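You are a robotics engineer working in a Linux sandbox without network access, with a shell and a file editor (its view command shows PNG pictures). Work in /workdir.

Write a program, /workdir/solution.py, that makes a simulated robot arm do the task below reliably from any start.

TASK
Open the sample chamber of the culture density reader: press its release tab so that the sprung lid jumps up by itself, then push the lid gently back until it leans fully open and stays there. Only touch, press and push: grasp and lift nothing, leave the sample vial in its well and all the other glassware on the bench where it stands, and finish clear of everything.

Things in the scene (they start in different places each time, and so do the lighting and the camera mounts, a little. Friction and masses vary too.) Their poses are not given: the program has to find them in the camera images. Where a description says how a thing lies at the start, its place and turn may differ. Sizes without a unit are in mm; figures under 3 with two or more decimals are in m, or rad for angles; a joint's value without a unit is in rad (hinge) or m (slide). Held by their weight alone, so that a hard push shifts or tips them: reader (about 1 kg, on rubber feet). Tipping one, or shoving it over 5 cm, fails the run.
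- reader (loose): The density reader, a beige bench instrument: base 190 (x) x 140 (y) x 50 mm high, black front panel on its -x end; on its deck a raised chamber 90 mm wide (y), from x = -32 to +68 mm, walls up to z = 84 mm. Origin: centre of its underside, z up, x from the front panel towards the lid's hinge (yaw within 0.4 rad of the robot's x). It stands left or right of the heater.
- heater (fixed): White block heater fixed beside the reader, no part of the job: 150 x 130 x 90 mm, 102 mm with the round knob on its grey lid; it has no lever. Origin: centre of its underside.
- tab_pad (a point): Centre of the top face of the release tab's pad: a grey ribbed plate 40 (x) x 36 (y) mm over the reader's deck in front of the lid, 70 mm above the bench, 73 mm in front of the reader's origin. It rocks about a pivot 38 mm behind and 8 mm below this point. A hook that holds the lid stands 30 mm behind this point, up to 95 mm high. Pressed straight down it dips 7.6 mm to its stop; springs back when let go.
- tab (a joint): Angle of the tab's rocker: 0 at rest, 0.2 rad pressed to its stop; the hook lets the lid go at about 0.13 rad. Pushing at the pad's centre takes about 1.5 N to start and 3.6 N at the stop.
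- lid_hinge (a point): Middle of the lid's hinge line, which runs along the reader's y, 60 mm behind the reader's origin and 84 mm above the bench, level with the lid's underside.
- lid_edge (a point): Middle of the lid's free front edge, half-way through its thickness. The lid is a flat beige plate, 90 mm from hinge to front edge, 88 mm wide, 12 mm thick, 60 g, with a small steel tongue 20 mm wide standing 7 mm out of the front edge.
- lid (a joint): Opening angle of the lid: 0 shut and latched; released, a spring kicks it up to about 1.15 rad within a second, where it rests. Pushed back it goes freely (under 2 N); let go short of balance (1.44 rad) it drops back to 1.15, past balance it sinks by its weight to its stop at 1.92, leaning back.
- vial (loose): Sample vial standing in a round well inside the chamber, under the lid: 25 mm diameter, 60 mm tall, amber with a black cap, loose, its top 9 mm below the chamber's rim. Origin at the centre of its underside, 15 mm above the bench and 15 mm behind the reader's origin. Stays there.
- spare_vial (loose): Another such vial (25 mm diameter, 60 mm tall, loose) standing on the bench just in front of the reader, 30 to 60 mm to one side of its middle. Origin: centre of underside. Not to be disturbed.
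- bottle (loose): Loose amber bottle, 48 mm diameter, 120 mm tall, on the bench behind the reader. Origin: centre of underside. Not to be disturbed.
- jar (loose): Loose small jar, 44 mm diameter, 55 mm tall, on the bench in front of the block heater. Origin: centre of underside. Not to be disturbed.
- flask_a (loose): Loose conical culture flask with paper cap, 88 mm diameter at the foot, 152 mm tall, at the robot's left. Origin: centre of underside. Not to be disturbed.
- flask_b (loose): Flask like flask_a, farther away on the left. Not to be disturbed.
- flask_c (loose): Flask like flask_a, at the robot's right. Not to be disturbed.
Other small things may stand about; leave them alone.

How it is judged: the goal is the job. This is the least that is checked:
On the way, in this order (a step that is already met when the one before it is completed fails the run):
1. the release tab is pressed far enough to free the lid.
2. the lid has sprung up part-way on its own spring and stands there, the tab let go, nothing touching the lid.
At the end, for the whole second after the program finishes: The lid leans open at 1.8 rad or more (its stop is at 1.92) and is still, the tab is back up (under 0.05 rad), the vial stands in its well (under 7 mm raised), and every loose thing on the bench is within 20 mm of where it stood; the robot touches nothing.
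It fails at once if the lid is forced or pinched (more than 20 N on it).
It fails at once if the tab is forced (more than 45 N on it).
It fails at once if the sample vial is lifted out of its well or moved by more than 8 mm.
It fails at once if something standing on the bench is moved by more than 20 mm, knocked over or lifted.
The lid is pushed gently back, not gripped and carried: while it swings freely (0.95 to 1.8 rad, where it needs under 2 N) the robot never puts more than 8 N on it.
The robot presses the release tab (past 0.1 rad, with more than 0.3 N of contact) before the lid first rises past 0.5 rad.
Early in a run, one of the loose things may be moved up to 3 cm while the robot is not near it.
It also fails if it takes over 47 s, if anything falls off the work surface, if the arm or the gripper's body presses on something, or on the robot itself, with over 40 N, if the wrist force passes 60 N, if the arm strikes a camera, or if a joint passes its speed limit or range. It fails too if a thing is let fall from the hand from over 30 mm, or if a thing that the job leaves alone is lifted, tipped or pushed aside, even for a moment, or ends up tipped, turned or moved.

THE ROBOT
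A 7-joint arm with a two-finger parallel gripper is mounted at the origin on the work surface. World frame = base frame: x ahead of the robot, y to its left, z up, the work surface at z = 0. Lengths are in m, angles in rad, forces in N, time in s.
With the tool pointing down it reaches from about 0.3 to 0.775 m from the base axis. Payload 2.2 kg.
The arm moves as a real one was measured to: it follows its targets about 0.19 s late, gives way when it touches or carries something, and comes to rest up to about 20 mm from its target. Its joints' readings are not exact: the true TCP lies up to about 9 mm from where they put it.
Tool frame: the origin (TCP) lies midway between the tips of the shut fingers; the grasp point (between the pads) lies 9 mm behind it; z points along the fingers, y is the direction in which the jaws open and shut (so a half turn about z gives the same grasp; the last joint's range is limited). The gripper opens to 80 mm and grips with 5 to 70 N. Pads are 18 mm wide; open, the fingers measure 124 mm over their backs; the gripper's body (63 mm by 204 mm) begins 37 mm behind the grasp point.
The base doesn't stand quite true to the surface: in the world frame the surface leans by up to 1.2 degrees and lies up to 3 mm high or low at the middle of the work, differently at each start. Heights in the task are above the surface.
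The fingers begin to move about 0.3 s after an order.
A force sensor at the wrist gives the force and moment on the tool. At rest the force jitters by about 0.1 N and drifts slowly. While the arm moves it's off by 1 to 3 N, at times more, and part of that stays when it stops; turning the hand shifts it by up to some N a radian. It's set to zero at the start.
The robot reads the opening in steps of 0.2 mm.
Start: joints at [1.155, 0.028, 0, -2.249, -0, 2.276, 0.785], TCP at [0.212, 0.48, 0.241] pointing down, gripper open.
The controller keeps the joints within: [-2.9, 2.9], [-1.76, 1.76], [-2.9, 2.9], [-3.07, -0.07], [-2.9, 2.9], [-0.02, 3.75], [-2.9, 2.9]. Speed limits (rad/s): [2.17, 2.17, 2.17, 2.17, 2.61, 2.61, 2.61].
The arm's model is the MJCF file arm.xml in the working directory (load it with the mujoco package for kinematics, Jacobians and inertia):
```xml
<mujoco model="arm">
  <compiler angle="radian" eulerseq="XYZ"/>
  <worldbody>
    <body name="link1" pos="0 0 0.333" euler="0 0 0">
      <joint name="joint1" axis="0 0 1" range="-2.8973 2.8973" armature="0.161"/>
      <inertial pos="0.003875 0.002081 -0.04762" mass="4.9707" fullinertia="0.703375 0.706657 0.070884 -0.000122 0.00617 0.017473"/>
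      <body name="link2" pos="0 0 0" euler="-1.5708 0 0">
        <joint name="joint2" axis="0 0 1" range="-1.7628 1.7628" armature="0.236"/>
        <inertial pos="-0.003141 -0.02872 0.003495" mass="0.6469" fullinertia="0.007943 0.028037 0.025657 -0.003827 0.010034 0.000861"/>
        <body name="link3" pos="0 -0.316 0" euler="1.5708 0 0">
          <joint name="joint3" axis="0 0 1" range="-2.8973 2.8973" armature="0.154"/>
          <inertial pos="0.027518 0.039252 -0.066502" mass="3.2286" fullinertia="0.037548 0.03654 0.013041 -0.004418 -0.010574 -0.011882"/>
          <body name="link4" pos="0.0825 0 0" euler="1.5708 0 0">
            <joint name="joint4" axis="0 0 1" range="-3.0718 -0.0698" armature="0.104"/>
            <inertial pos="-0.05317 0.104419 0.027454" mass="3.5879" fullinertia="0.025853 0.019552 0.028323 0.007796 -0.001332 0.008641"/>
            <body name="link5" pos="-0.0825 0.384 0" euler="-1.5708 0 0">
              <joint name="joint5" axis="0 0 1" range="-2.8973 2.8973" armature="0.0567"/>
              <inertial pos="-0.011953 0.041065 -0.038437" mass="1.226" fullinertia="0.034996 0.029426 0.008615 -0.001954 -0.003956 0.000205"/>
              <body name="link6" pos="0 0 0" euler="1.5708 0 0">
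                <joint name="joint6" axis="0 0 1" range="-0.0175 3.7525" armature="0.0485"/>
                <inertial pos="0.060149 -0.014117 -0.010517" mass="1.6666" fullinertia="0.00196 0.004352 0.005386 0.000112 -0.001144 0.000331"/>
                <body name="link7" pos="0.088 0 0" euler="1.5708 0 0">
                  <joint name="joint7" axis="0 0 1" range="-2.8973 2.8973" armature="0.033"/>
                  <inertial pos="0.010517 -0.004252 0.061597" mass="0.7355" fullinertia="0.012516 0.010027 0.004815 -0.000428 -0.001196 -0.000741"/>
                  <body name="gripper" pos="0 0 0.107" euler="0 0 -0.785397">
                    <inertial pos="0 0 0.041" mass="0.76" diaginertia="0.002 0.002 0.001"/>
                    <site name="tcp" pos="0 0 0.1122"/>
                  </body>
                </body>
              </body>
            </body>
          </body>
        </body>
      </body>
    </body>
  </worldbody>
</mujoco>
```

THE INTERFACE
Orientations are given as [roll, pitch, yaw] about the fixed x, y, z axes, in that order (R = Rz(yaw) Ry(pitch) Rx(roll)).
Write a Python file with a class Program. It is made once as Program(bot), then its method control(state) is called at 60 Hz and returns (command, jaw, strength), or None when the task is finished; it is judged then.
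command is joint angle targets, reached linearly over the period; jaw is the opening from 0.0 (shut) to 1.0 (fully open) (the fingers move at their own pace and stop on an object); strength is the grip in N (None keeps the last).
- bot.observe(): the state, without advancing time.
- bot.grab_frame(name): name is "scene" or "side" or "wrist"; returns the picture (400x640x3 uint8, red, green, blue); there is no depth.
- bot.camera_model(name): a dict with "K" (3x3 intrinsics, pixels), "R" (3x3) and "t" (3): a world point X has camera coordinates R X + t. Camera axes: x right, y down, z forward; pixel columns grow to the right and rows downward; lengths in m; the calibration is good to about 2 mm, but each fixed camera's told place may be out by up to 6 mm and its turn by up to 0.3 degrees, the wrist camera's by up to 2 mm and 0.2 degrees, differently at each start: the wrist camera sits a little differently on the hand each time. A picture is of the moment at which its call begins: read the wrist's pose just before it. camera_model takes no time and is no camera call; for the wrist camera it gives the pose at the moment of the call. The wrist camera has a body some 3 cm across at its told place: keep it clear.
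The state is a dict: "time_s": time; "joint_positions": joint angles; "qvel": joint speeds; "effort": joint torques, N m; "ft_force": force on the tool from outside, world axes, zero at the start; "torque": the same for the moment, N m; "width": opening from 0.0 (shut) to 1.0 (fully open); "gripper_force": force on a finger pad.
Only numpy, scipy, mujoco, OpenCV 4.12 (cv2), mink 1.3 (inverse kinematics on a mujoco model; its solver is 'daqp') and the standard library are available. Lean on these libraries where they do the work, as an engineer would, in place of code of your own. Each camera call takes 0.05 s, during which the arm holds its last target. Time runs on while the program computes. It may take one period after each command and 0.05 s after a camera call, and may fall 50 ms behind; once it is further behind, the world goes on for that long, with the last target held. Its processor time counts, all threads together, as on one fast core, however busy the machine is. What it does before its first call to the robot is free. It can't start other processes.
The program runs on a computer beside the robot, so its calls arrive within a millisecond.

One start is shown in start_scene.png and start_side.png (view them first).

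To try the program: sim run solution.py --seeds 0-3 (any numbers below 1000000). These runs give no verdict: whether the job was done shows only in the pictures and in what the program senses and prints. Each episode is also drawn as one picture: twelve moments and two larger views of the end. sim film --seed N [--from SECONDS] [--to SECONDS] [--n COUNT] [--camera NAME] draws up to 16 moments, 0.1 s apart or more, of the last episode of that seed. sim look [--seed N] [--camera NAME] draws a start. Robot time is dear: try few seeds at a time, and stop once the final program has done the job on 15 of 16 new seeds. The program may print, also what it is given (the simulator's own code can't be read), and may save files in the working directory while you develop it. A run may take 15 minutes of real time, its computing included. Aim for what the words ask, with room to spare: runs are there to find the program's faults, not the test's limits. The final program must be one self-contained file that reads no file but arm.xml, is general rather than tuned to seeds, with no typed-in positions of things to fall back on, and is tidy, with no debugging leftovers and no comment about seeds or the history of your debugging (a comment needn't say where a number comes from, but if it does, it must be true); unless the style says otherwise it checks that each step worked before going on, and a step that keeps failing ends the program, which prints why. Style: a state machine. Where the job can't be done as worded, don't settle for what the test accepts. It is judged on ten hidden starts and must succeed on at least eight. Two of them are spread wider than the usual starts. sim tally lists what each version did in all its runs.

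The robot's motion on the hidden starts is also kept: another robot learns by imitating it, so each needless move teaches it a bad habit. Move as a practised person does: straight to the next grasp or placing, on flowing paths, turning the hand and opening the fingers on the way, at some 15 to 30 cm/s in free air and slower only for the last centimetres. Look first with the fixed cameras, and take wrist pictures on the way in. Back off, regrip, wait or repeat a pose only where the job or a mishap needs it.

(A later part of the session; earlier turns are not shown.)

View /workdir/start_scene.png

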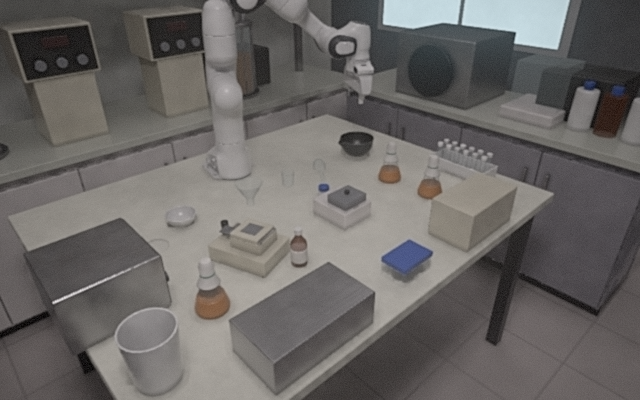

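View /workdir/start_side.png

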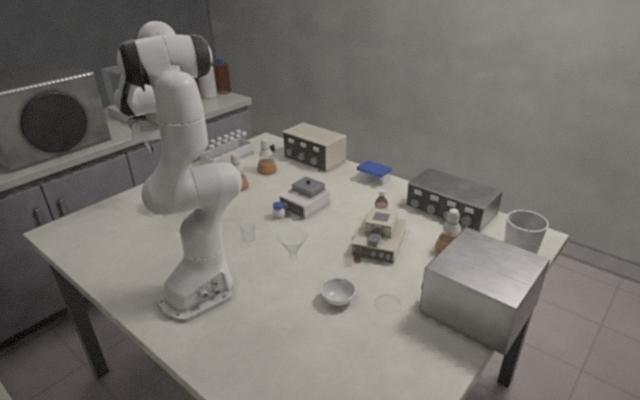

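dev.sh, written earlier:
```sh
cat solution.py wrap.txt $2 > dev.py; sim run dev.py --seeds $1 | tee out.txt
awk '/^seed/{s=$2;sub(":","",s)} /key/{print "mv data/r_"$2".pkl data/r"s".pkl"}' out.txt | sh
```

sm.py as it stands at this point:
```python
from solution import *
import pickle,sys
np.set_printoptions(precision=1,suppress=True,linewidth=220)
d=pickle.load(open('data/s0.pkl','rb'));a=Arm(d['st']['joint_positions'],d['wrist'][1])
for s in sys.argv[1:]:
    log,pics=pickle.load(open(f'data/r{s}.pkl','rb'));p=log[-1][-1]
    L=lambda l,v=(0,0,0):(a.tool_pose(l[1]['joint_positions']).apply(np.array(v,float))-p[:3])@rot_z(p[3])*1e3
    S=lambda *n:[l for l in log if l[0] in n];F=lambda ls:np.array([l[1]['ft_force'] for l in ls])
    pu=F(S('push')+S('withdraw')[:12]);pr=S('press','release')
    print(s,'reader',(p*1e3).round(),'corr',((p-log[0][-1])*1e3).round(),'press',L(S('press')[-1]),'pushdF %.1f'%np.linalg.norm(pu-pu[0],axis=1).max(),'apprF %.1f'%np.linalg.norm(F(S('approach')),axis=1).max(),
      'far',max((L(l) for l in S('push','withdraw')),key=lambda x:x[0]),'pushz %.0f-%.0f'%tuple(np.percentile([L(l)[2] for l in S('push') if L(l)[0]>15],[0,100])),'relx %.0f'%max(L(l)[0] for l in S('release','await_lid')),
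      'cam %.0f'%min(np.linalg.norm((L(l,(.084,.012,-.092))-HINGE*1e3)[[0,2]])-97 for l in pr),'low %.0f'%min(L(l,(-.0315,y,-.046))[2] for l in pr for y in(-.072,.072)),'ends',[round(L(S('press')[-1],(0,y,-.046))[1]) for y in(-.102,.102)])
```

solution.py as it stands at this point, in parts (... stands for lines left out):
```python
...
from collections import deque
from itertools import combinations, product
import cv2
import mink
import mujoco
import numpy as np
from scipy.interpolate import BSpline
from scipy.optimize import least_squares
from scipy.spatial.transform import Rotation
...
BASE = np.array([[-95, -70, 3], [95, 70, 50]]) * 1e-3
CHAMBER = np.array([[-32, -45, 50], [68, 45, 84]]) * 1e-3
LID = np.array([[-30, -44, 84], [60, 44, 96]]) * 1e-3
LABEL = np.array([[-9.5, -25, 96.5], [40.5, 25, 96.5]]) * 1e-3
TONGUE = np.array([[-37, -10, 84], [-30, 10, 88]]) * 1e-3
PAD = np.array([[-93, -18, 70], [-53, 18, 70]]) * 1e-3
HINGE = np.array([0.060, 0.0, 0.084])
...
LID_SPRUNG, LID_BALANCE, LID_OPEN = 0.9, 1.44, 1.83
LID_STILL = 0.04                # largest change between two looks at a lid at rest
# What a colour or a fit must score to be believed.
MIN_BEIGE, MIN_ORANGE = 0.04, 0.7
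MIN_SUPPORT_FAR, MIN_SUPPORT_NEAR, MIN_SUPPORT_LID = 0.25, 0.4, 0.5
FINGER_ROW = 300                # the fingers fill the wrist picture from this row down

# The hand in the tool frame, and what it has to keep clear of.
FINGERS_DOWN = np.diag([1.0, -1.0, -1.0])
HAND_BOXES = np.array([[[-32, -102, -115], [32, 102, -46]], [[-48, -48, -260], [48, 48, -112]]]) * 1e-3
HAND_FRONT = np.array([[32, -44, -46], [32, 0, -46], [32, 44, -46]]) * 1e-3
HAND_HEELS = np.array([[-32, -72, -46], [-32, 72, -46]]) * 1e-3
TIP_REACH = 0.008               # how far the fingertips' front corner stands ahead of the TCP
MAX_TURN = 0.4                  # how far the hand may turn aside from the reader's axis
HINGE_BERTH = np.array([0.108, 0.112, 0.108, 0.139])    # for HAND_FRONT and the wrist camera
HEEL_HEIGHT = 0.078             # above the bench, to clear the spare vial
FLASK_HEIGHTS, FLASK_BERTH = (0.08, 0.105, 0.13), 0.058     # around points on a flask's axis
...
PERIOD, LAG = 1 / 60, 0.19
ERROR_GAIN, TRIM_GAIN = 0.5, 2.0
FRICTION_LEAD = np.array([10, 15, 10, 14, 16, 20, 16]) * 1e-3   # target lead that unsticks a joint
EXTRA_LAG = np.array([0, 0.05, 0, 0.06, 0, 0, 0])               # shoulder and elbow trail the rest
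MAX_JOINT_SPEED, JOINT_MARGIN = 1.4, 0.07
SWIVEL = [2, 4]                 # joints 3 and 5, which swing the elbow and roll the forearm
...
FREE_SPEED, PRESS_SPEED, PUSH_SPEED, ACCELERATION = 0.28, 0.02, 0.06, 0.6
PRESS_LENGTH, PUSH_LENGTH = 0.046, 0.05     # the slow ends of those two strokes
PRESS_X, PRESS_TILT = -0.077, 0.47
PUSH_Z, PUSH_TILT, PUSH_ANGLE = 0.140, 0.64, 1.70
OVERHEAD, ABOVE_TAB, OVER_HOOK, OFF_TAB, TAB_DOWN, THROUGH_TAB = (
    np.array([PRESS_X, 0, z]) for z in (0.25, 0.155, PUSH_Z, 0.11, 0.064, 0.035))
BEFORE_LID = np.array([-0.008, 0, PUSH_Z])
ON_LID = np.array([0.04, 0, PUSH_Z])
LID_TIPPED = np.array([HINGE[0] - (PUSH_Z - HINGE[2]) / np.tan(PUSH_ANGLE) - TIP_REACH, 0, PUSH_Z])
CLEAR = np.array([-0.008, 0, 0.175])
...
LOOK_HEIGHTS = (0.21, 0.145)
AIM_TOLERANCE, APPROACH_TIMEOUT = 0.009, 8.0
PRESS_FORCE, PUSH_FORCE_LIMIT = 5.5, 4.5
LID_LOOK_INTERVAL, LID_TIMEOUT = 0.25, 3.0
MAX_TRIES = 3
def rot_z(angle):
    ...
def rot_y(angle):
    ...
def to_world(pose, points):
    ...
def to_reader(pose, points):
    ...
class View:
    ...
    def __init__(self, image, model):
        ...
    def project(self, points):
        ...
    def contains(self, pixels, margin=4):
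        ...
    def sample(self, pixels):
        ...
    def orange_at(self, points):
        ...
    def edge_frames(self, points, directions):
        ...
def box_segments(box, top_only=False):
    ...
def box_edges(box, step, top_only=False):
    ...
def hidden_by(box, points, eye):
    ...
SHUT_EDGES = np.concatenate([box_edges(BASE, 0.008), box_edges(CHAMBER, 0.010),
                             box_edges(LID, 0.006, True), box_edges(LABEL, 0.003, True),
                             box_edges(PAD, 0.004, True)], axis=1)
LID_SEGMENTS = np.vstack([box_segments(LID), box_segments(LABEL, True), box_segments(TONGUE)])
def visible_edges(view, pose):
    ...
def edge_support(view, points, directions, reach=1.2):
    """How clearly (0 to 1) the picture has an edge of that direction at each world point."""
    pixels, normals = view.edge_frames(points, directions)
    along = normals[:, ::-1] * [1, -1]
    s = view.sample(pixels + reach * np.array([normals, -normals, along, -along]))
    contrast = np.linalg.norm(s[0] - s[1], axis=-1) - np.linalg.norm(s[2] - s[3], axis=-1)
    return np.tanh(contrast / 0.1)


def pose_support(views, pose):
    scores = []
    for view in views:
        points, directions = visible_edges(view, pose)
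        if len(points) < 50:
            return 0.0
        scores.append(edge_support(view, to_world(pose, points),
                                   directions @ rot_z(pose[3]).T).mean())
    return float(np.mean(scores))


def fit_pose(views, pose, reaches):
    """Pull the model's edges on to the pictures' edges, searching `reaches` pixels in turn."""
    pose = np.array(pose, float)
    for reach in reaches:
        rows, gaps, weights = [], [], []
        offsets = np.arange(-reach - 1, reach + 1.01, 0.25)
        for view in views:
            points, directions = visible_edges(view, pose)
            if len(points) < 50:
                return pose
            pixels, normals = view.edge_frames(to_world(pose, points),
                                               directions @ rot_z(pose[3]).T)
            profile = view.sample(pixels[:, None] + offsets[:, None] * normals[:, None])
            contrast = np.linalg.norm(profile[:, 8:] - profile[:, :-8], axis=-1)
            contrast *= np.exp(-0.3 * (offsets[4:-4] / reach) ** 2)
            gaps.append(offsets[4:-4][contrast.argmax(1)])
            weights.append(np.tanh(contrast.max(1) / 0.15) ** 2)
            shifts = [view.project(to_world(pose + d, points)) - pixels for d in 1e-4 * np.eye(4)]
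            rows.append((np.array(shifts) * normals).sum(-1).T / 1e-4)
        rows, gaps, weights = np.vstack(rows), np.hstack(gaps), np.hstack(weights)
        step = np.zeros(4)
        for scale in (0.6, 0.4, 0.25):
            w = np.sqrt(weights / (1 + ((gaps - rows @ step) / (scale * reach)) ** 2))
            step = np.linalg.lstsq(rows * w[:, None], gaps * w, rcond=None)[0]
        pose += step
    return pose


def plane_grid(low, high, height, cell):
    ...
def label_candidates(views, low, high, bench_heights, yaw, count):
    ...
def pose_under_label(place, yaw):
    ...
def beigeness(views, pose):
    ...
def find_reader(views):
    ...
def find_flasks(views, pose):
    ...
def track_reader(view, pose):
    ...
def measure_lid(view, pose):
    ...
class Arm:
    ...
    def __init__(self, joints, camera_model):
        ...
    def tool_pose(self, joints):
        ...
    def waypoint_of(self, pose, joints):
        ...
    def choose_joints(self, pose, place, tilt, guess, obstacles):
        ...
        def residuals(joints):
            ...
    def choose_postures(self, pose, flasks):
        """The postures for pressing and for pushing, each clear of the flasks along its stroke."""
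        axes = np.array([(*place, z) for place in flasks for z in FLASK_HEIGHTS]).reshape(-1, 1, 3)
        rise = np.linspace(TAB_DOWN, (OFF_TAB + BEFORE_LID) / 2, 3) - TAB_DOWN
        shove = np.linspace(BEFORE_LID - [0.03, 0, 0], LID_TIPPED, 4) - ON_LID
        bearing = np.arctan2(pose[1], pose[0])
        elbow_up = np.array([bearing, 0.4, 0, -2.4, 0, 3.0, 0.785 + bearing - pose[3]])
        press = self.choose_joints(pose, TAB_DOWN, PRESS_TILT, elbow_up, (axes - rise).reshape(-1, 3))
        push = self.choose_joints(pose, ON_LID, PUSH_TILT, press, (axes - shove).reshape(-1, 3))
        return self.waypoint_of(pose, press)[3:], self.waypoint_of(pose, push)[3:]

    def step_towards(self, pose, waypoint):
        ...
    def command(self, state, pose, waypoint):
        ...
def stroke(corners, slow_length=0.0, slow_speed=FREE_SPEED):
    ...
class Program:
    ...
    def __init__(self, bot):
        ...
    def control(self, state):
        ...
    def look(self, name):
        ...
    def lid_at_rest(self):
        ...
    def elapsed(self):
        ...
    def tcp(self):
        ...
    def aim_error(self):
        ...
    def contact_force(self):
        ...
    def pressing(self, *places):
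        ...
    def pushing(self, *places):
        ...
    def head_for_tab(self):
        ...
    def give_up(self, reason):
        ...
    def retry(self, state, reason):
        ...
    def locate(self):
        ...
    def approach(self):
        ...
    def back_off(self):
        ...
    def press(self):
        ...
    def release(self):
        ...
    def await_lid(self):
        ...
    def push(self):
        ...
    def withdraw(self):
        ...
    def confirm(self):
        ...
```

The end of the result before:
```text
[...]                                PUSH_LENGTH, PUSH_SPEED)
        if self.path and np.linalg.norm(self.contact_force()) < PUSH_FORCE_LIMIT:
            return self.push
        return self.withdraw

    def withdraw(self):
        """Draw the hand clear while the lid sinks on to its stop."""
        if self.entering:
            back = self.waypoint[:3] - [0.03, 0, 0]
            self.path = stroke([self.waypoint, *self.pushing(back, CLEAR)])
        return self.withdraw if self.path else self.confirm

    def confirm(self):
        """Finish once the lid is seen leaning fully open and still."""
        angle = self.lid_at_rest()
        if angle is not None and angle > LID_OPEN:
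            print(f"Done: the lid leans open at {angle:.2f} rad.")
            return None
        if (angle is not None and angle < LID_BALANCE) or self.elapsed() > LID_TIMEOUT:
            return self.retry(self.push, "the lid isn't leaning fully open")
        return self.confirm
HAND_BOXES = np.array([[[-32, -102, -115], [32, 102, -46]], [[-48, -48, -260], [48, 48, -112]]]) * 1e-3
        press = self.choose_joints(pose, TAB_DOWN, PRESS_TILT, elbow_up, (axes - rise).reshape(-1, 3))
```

```bash
cd /workdir; python - <<'E'
s=open('solution.py').read()
def R(a,b):
    global s
    assert s.count(a)==1,a
    s=s.replace(a,b)
R("[32, 102, -46]], [[-48","[32, 102, -46]],\n                       [[-48")
R("PRESS_TILT, elbow_up, (axes","PRESS_TILT, elbow_up,\n                                   (axes")
R("0.0, 5):","0.0, 8):")
R("How clearly (0 to 1)","How clearly (up to 1)")
R("def pose_support(views, pose):\n",'def pose_support(views, pose):\n    """Mean edge support for the shut reader standing at the pose."""\n')
R("            contrast = np.linalg.norm(profile[:, 8:]","            # Contrast across two pixels (eight samples), favouring the nearer edges.\n            contrast = np.linalg.norm(profile[:, 8:]")
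open('solution.py','w').write(s)
E
sed -i "s/            print('key'/            s.look('scene');s.look('side');print('key'/" wrap.txt
cat > df.py <<'E'
import cv2,numpy as np,pickle,sys
o=[]
for s in sys.argv[1:]:
    _,P=pickle.load(open(f'data/r{s}.pkl','rb'));a,b=P[0][3],P[-2][3];sl=np.s_[110:330,150:480]
    g=lambda x:cv2.cvtColor(x,cv2.COLOR_RGB2GRAY)
    e=b[sl][...,::-1].copy();cv2.putText(e,s,(3,18),0,.6,(0,0,255),2)
    o+=[e,np.clip(128+3*cv2.GaussianBlur(b.astype('f4')-a,(0,0),.7),0,255).astype('u1')[sl]]
cv2.imwrite('m.png',cv2.resize(np.vstack([np.hstack(o[i:i+4]) for i in range(0,len(o),4)]),None,fx=1.4,fy=1.4))
E
sh dev.sh 200-207; python sm.py $(seq 200 207); python df.py $(seq 200 207)
```

View /workdir/m.png

```text
seed 200: ran (9.13 s, 0.17 s of it while the program computed)
  peaks (forces smoothed over 0.04 s; joint_speed as a share of its limit): {'wrist_N': 11.03, 'joint_speed': 0.38}
  printed:
    flasks [[-45.0, 170.0], [75.0, 160.0]]
    The lid stands sprung at 1.07 rad.
    Done: the lid leans open at 1.93 rad.
    key 008429
seed 201: ran (9.62 s, 0.17 s of it while the program computed)
  peaks (forces smoothed over 0.04 s; joint_speed as a share of its limit): {'wrist_N': 11.82, 'joint_speed': 0.35}
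  printed:
    flasks []
    The lid stands sprung at 1.10 rad.
    Done: the lid leans open at 1.93 rad.
    key 528596
seed 202: ran (9.03 s, 0.12 s of it while the program computed)
  peaks (forces smoothed over 0.04 s; joint_speed as a share of its limit): {'wrist_N': 12.23, 'joint_speed': 0.41}
  printed:
    flasks [[15.0, 220.0]]
    The lid stands sprung at 1.12 rad.
    Done: the lid leans open at 1.93 rad.
    key 793188
seed 203: ran (9.01 s, 0.16 s of it while the program computed)
  peaks (forces smoothed over 0.04 s; joint_speed as a share of its limit): {'wrist_N': 11.23, 'joint_speed': 0.35}
  printed:
    flasks [[-110.0, 200.0], [20.0, 185.0]]
    The lid stands sprung at 1.10 rad.
    Done: the lid leans open at 1.93 rad.
    key 904688
seed 204: ran (9.14 s, 0.21 s of it while the program computed)
  peaks (forces smoothed over 0.04 s; joint_speed as a share of its limit): {'wrist_N': 10.53, 'joint_speed': 0.37}
  printed:
    flasks [[-40.0, 195.0], [-165.0, 135.0]]
    The lid stands sprung at 1.10 rad.
    Done: the lid leans open at 1.93 rad.
    key 226281
seed 205: ran (9.86 s, 0.24 s of it while the program computed)
  peaks (forces smoothed over 0.04 s; joint_speed as a share of its limit): {'wrist_N': 13.84, 'joint_speed': 0.33}
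  printed:
    flasks []
    The lid stands sprung at 1.07 rad.
    Done: the lid leans open at 1.90 rad.
    key 154237
seed 206: ran (9.19 s, 0.16 s of it while the program computed)
  peaks (forces smoothed over 0.04 s; joint_speed as a share of its limit): {'wrist_N': 12.76, 'joint_speed': 0.38}
  printed:
    flasks [[-45.0, 255.0]]
    The lid stands sprung at 1.10 rad.
    Done: the lid leans open at 1.93 rad.
    key 065013
seed 207: ran (9.12 s, 0.12 s of it while the program computed)
  peaks (forces smoothed over 0.04 s; joint_speed as a share of its limit): {'wrist_N': 12.92, 'joint_speed': 0.37}
  printed:
    flasks [[135.0, 205.0]]
    The lid stands sprung at 1.12 rad.
    Done: the lid leans open at 1.93 rad.
    key 394704
seed 200 drawn, picture: /workdir/pics/film_29_200.png
seed 201 drawn, picture: /workdir/pics/film_29_201.png
seed 202 drawn, picture: /workdir/pics/film_29_202.png
seed 203 drawn, picture: /workdir/pics/film_29_203.png
seed 204 drawn, picture: /workdir/pics/film_29_204.png
seed 205 drawn, picture: /workdir/pics/film_29_205.png
seed 206 drawn, picture: /workdir/pics/film_29_206.png
seed 207 drawn, picture: /workdir/pics/film_29_207.png
8 run
200 reader [ 524.  292.    5. -250.] corr [ 2.  5.  4. 50.] press [-77.7   2.   62.5] pushdF 1.6 apprF 2.7 far [ 58.7  -1.1 139.9] pushz 140-142 relx -8 cam 42 low 86 ends [101, -103]
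201 reader [616. 112.   7.  73.] corr [ 0.  2.  4. 16.] press [-77.3   2.2  60.9] pushdF 1.3 apprF 2.8 far [ 57.9   0.6 140.7] pushz 138-141 relx -10 cam 45 low 85 ends [103, -101]
202 reader [461. 196.   5. 151.] corr [-4.  0.  6.  7.] press [-76.1   1.8  62.1] pushdF 1.3 apprF 2.4 far [ 58.    0.5 140.6] pushz 138-140 relx -11 cam 43 low 83 ends [100, -104]
203 reader [ 533.  284.    3. -211.] corr [-1.  8.  4. 18.] press [-77.6   1.5  64.6] pushdF 1.5 apprF 2.6 far [ 58.7  -0.9 140.3] pushz 139-142 relx -8 cam 43 low 84 ends [96, -106]
204 reader [ 585.  325.   11. -217.] corr [ 4.  8.  6. 47.] press [-78.3   1.3  64. ] pushdF 1.3 apprF 2.6 far [ 58.4  -0.8 139.8] pushz 138-142 relx -6 cam 44 low 78 ends [89, -108]
205 reader [ 635.   59.    9. -242.] corr [ 14.   1.   3. -11.] press [-77.9   1.4  60.9] pushdF 1.4 apprF 2.6 far [ 57.8   0.2 140.1] pushz 138-142 relx -9 cam 41 low 82 ends [98, -105]
206 reader [ 485.  191.    3. -135.] corr [  3.  10.   5. -22.] press [-77.2   2.1  62.1] pushdF 1.2 apprF 2.4 far [ 58.2  -0.3 140.5] pushz 139-141 relx -10 cam 40 low 79 ends [95, -106]
207 reader [508. 176.  10.  60.] corr [11. -2. 10. 11.] press [-76.8   1.7  62.6] pushdF 1.2 apprF 3.1 far [ 57.9   0.4 140.2] pushz 139-141 relx -10 cam 44 low 84 ends [99, -104]
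```

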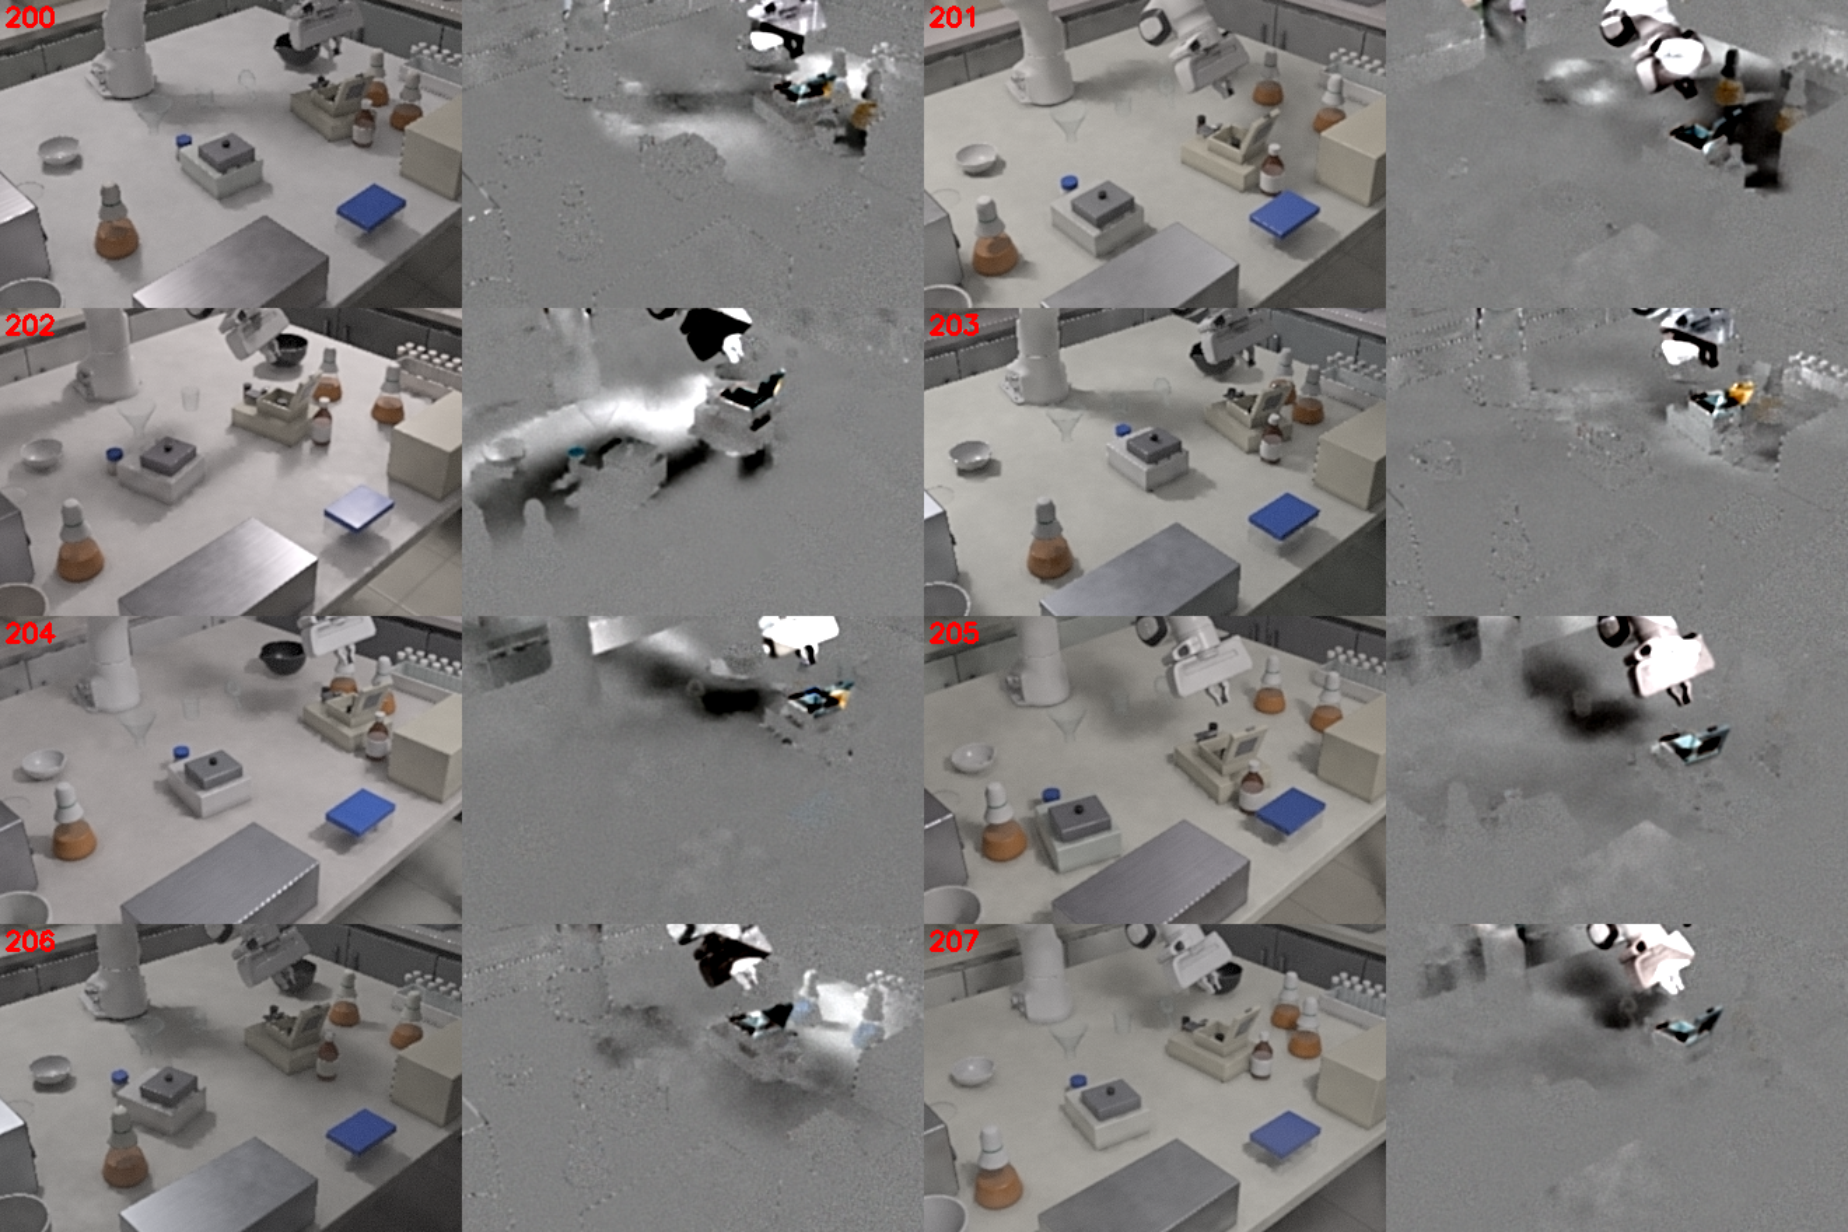

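```bash
cd /workdir; for s in 101 103 109 118 123 128 142 156; do sim run solution.py --seeds $s; done | tee out2.txt | grep -v '^1 run'
python - <<'E'
import cv2,numpy as np,re,pickle
F=re.findall(r'picture: (\S+)',open('out2.txt').read())
I=[cv2.resize(cv2.imread(f)[675:],None,fx=.8,fy=.8) for f in F]
cv2.imwrite('m.png',np.vstack([np.hstack(I[i:i+2]) for i in range(0,8,2)]))
import solution as S
S.SHUT_EDGES=np.concatenate([S.box_edges(S.BASE,.004),S.box_edges(S.PAD,.004,True)],1)
for s in range(200,208):
    log,P=pickle.load(open(f'data/r{s}.pkl','rb'))
    f=lambda X:S.fit_pose([S.View(*x[3:5]) for x in X],log[0][-1],(3,2,2,2))
    print(s,'reader shift mm/mrad',((f(P[-2:])-f(P[:2]))*1e3).round(1))
_,P=pickle.load(open('data/r204.pkl','rb'))
cv2.imwrite('z.png',cv2.resize(np.hstack([P[i][3][125:225,350:450,::-1] for i in(0,-2)]),None,fx=7,fy=7,interpolation=cv2.INTER_CUBIC))
E
sim tally
```

View /workdir/m.png

View /workdir/z.png

```text
seed 101: ran (10.4 s, 0.15 s of it while the program computed)
  peaks (forces smoothed over 0.04 s; joint_speed as a share of its limit): {'wrist_N': 12.22, 'joint_speed': 0.41}
  printed:
    The lid stands sprung at 1.07 rad.
    Done: the lid leans open at 1.90 rad.
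seed 101 drawn, picture: /workdir/pics/film_30_101.png
seed 103: ran (9.92 s, 0.06 s of it while the program computed)
  peaks (forces smoothed over 0.04 s; joint_speed as a share of its limit): {'wrist_N': 11.47, 'joint_speed': 0.38}
  printed:
    The lid stands sprung at 1.10 rad.
    Done: the lid leans open at 1.93 rad.
seed 103 drawn, picture: /workdir/pics/film_31_103.png
seed 109: ran (10.44 s, 0.21 s of it while the program computed)
  peaks (forces smoothed over 0.04 s; joint_speed as a share of its limit): {'wrist_N': 12.91, 'joint_speed': 0.48}
  printed:
    The lid stands sprung at 1.10 rad.
    Done: the lid leans open at 1.93 rad.
seed 109 drawn, picture: /workdir/pics/film_32_109.png
seed 118: ran (10.06 s, 0.11 s of it while the program computed)
  peaks (forces smoothed over 0.04 s; joint_speed as a share of its limit): {'wrist_N': 12.24, 'joint_speed': 0.46}
  printed:
    The lid stands sprung at 1.12 rad.
    Done: the lid leans open at 1.93 rad.
seed 118 drawn, picture: /workdir/pics/film_33_118.png
seed 123: ran (10.37 s, 0.23 s of it while the program computed)
  peaks (forces smoothed over 0.04 s; joint_speed as a share of its limit): {'wrist_N': 12.57, 'joint_speed': 0.52}
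  printed:
    The lid stands sprung at 1.12 rad.
    Done: the lid leans open at 1.93 rad.
seed 123 drawn, picture: /workdir/pics/film_34_123.png
seed 128: ran (10.27 s, 0.16 s of it while the program computed)
  peaks (forces smoothed over 0.04 s; joint_speed as a share of its limit): {'wrist_N': 12.53, 'joint_speed': 0.54}
  printed:
    The lid stands sprung at 1.12 rad.
    Done: the lid leans open at 1.93 rad.
seed 128 drawn, picture: /workdir/pics/film_35_128.png
seed 142: ran (9.57 s, 0.06 s of it while the program computed)
  peaks (forces smoothed over 0.04 s; joint_speed as a share of its limit): {'wrist_N': 12.31, 'joint_speed': 0.52}
  printed:
    The lid stands sprung at 1.12 rad.
    Done: the lid leans open at 1.93 rad.
seed 142 drawn, picture: /workdir/pics/film_36_142.png
seed 156: ran (10.06 s, 0.11 s of it while the program computed)
  peaks (forces smoothed over 0.04 s; joint_speed as a share of its limit): {'wrist_N': 12.38, 'joint_speed': 0.53}
  printed:
    The lid stands sprung at 1.07 rad.
    Done: the lid leans open at 1.93 rad.
seed 156 drawn, picture: /workdir/pics/film_37_156.png
200 reader shift mm/mrad [-0.9  1.3  1.3 -7.5]
201 reader shift mm/mrad [-0.2  1.  -0.5 -4.8]
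202 reader shift mm/mrad [ 0.1 -0.4 -0.6 -7. ]
203 reader shift mm/mrad [ 0.3  0.1  0.  -1.1]
204 reader shift mm/mrad [-2.  -4.2  0.9 -9.2]
205 reader shift mm/mrad [ 1.5  0.4 -1.2 -5.3]
206 reader shift mm/mrad [  1.4  -0.2  -0.  -14. ]
207 reader shift mm/mrad [-0.9 -1.1  0.9  3.7]
version 1, probe0.py: 12 runs, on seeds 0-11; peak wrist force 0 N, highest fall 0 mm, largest shift of a thing to be left alone 0 mm
version 2, dev.py: 2 runs, on seeds 0-1; peak wrist force 11 N, highest fall 0 mm, largest shift of a thing to be left alone 0 mm
version 3, dev.py: 2 runs, on seeds 0,11; peak wrist force 13 N, highest fall 0 mm, largest shift of a thing to be left alone 0 mm
version 4, dev.py: 2 runs, on seeds 119,125; peak wrist force 12 N, highest fall 0 mm, largest shift of a thing to be left alone 0 mm
version 5, dev.py: 1 runs, on seeds 9; peak wrist force 2 N, highest fall 0 mm, largest shift of a thing to be left alone 0 mm
version 6, dev.py: 1 runs, on seeds 9; peak wrist force 12 N, highest fall 0 mm, largest shift of a thing to be left alone 0 mm
version 7, dev.py: 1 runs, on seeds 119; peak wrist force 10 N, highest fall 0 mm, largest shift of a thing to be left alone 0 mm
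version 8, dev.py: 8 runs, on seeds 200-207; peak wrist force 14 N, highest fall 0 mm, largest shift of a thing to be left alone 0 mm
version 9, solution.py as it stands: 8 runs, on seeds 101,103,109,118,123,128,142,156; peak wrist force 13 N, highest fall 0 mm, largest shift of a thing to be left alone 0 mm
```

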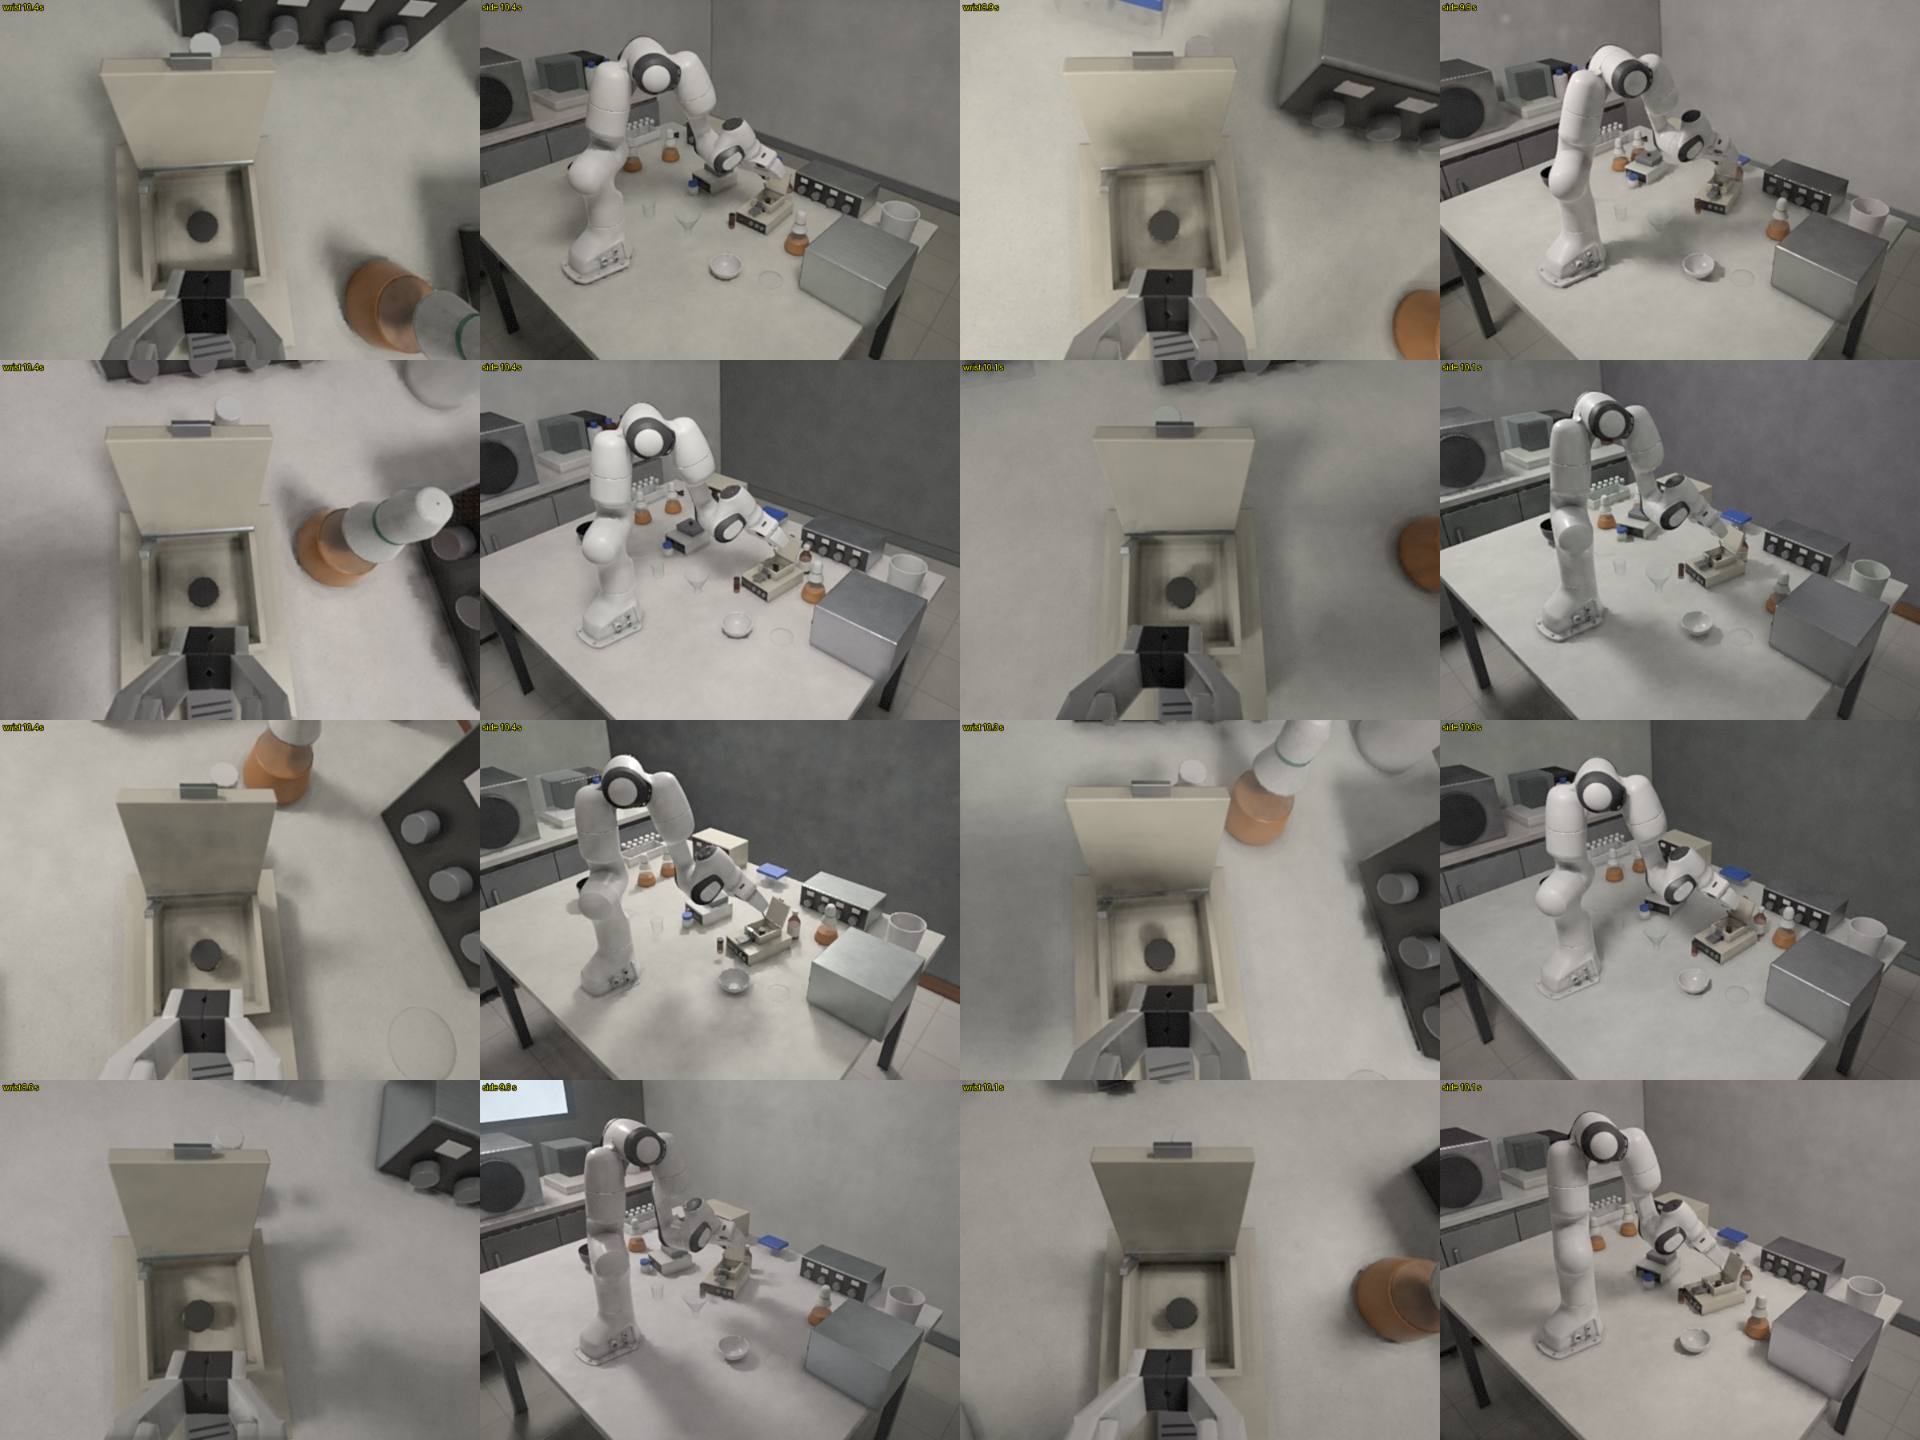

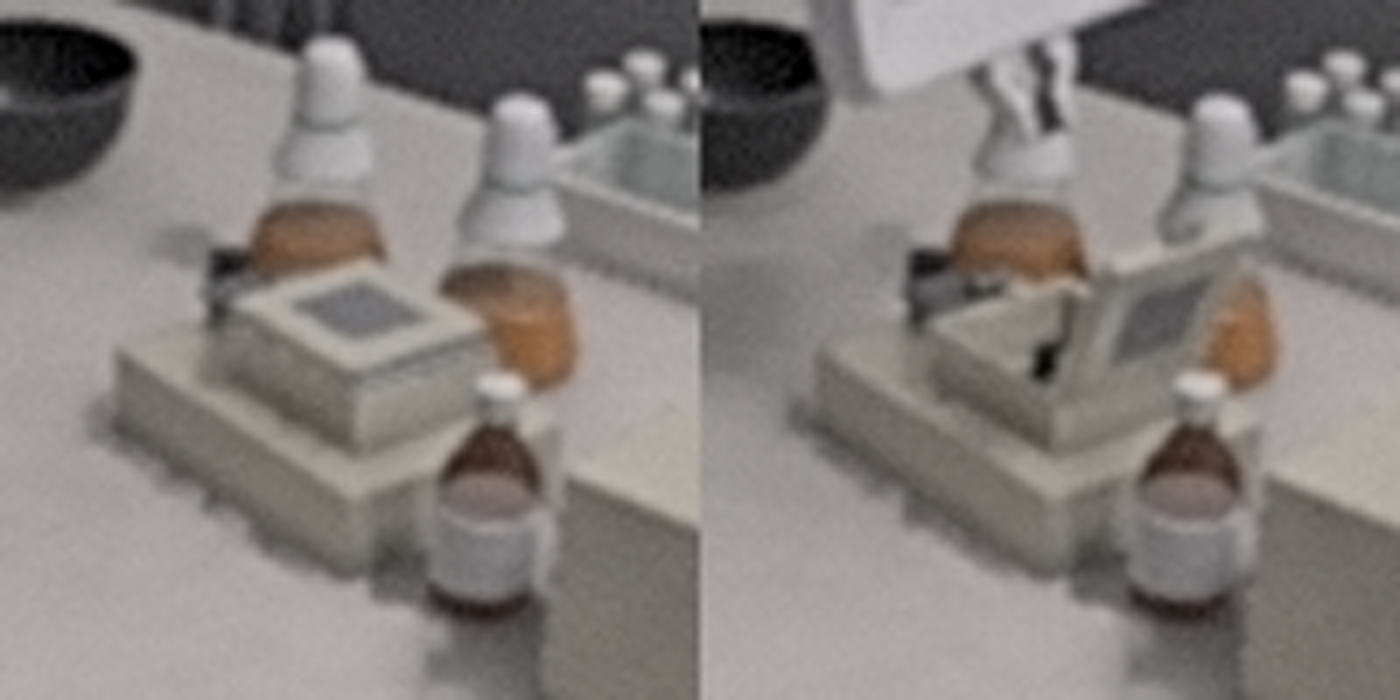

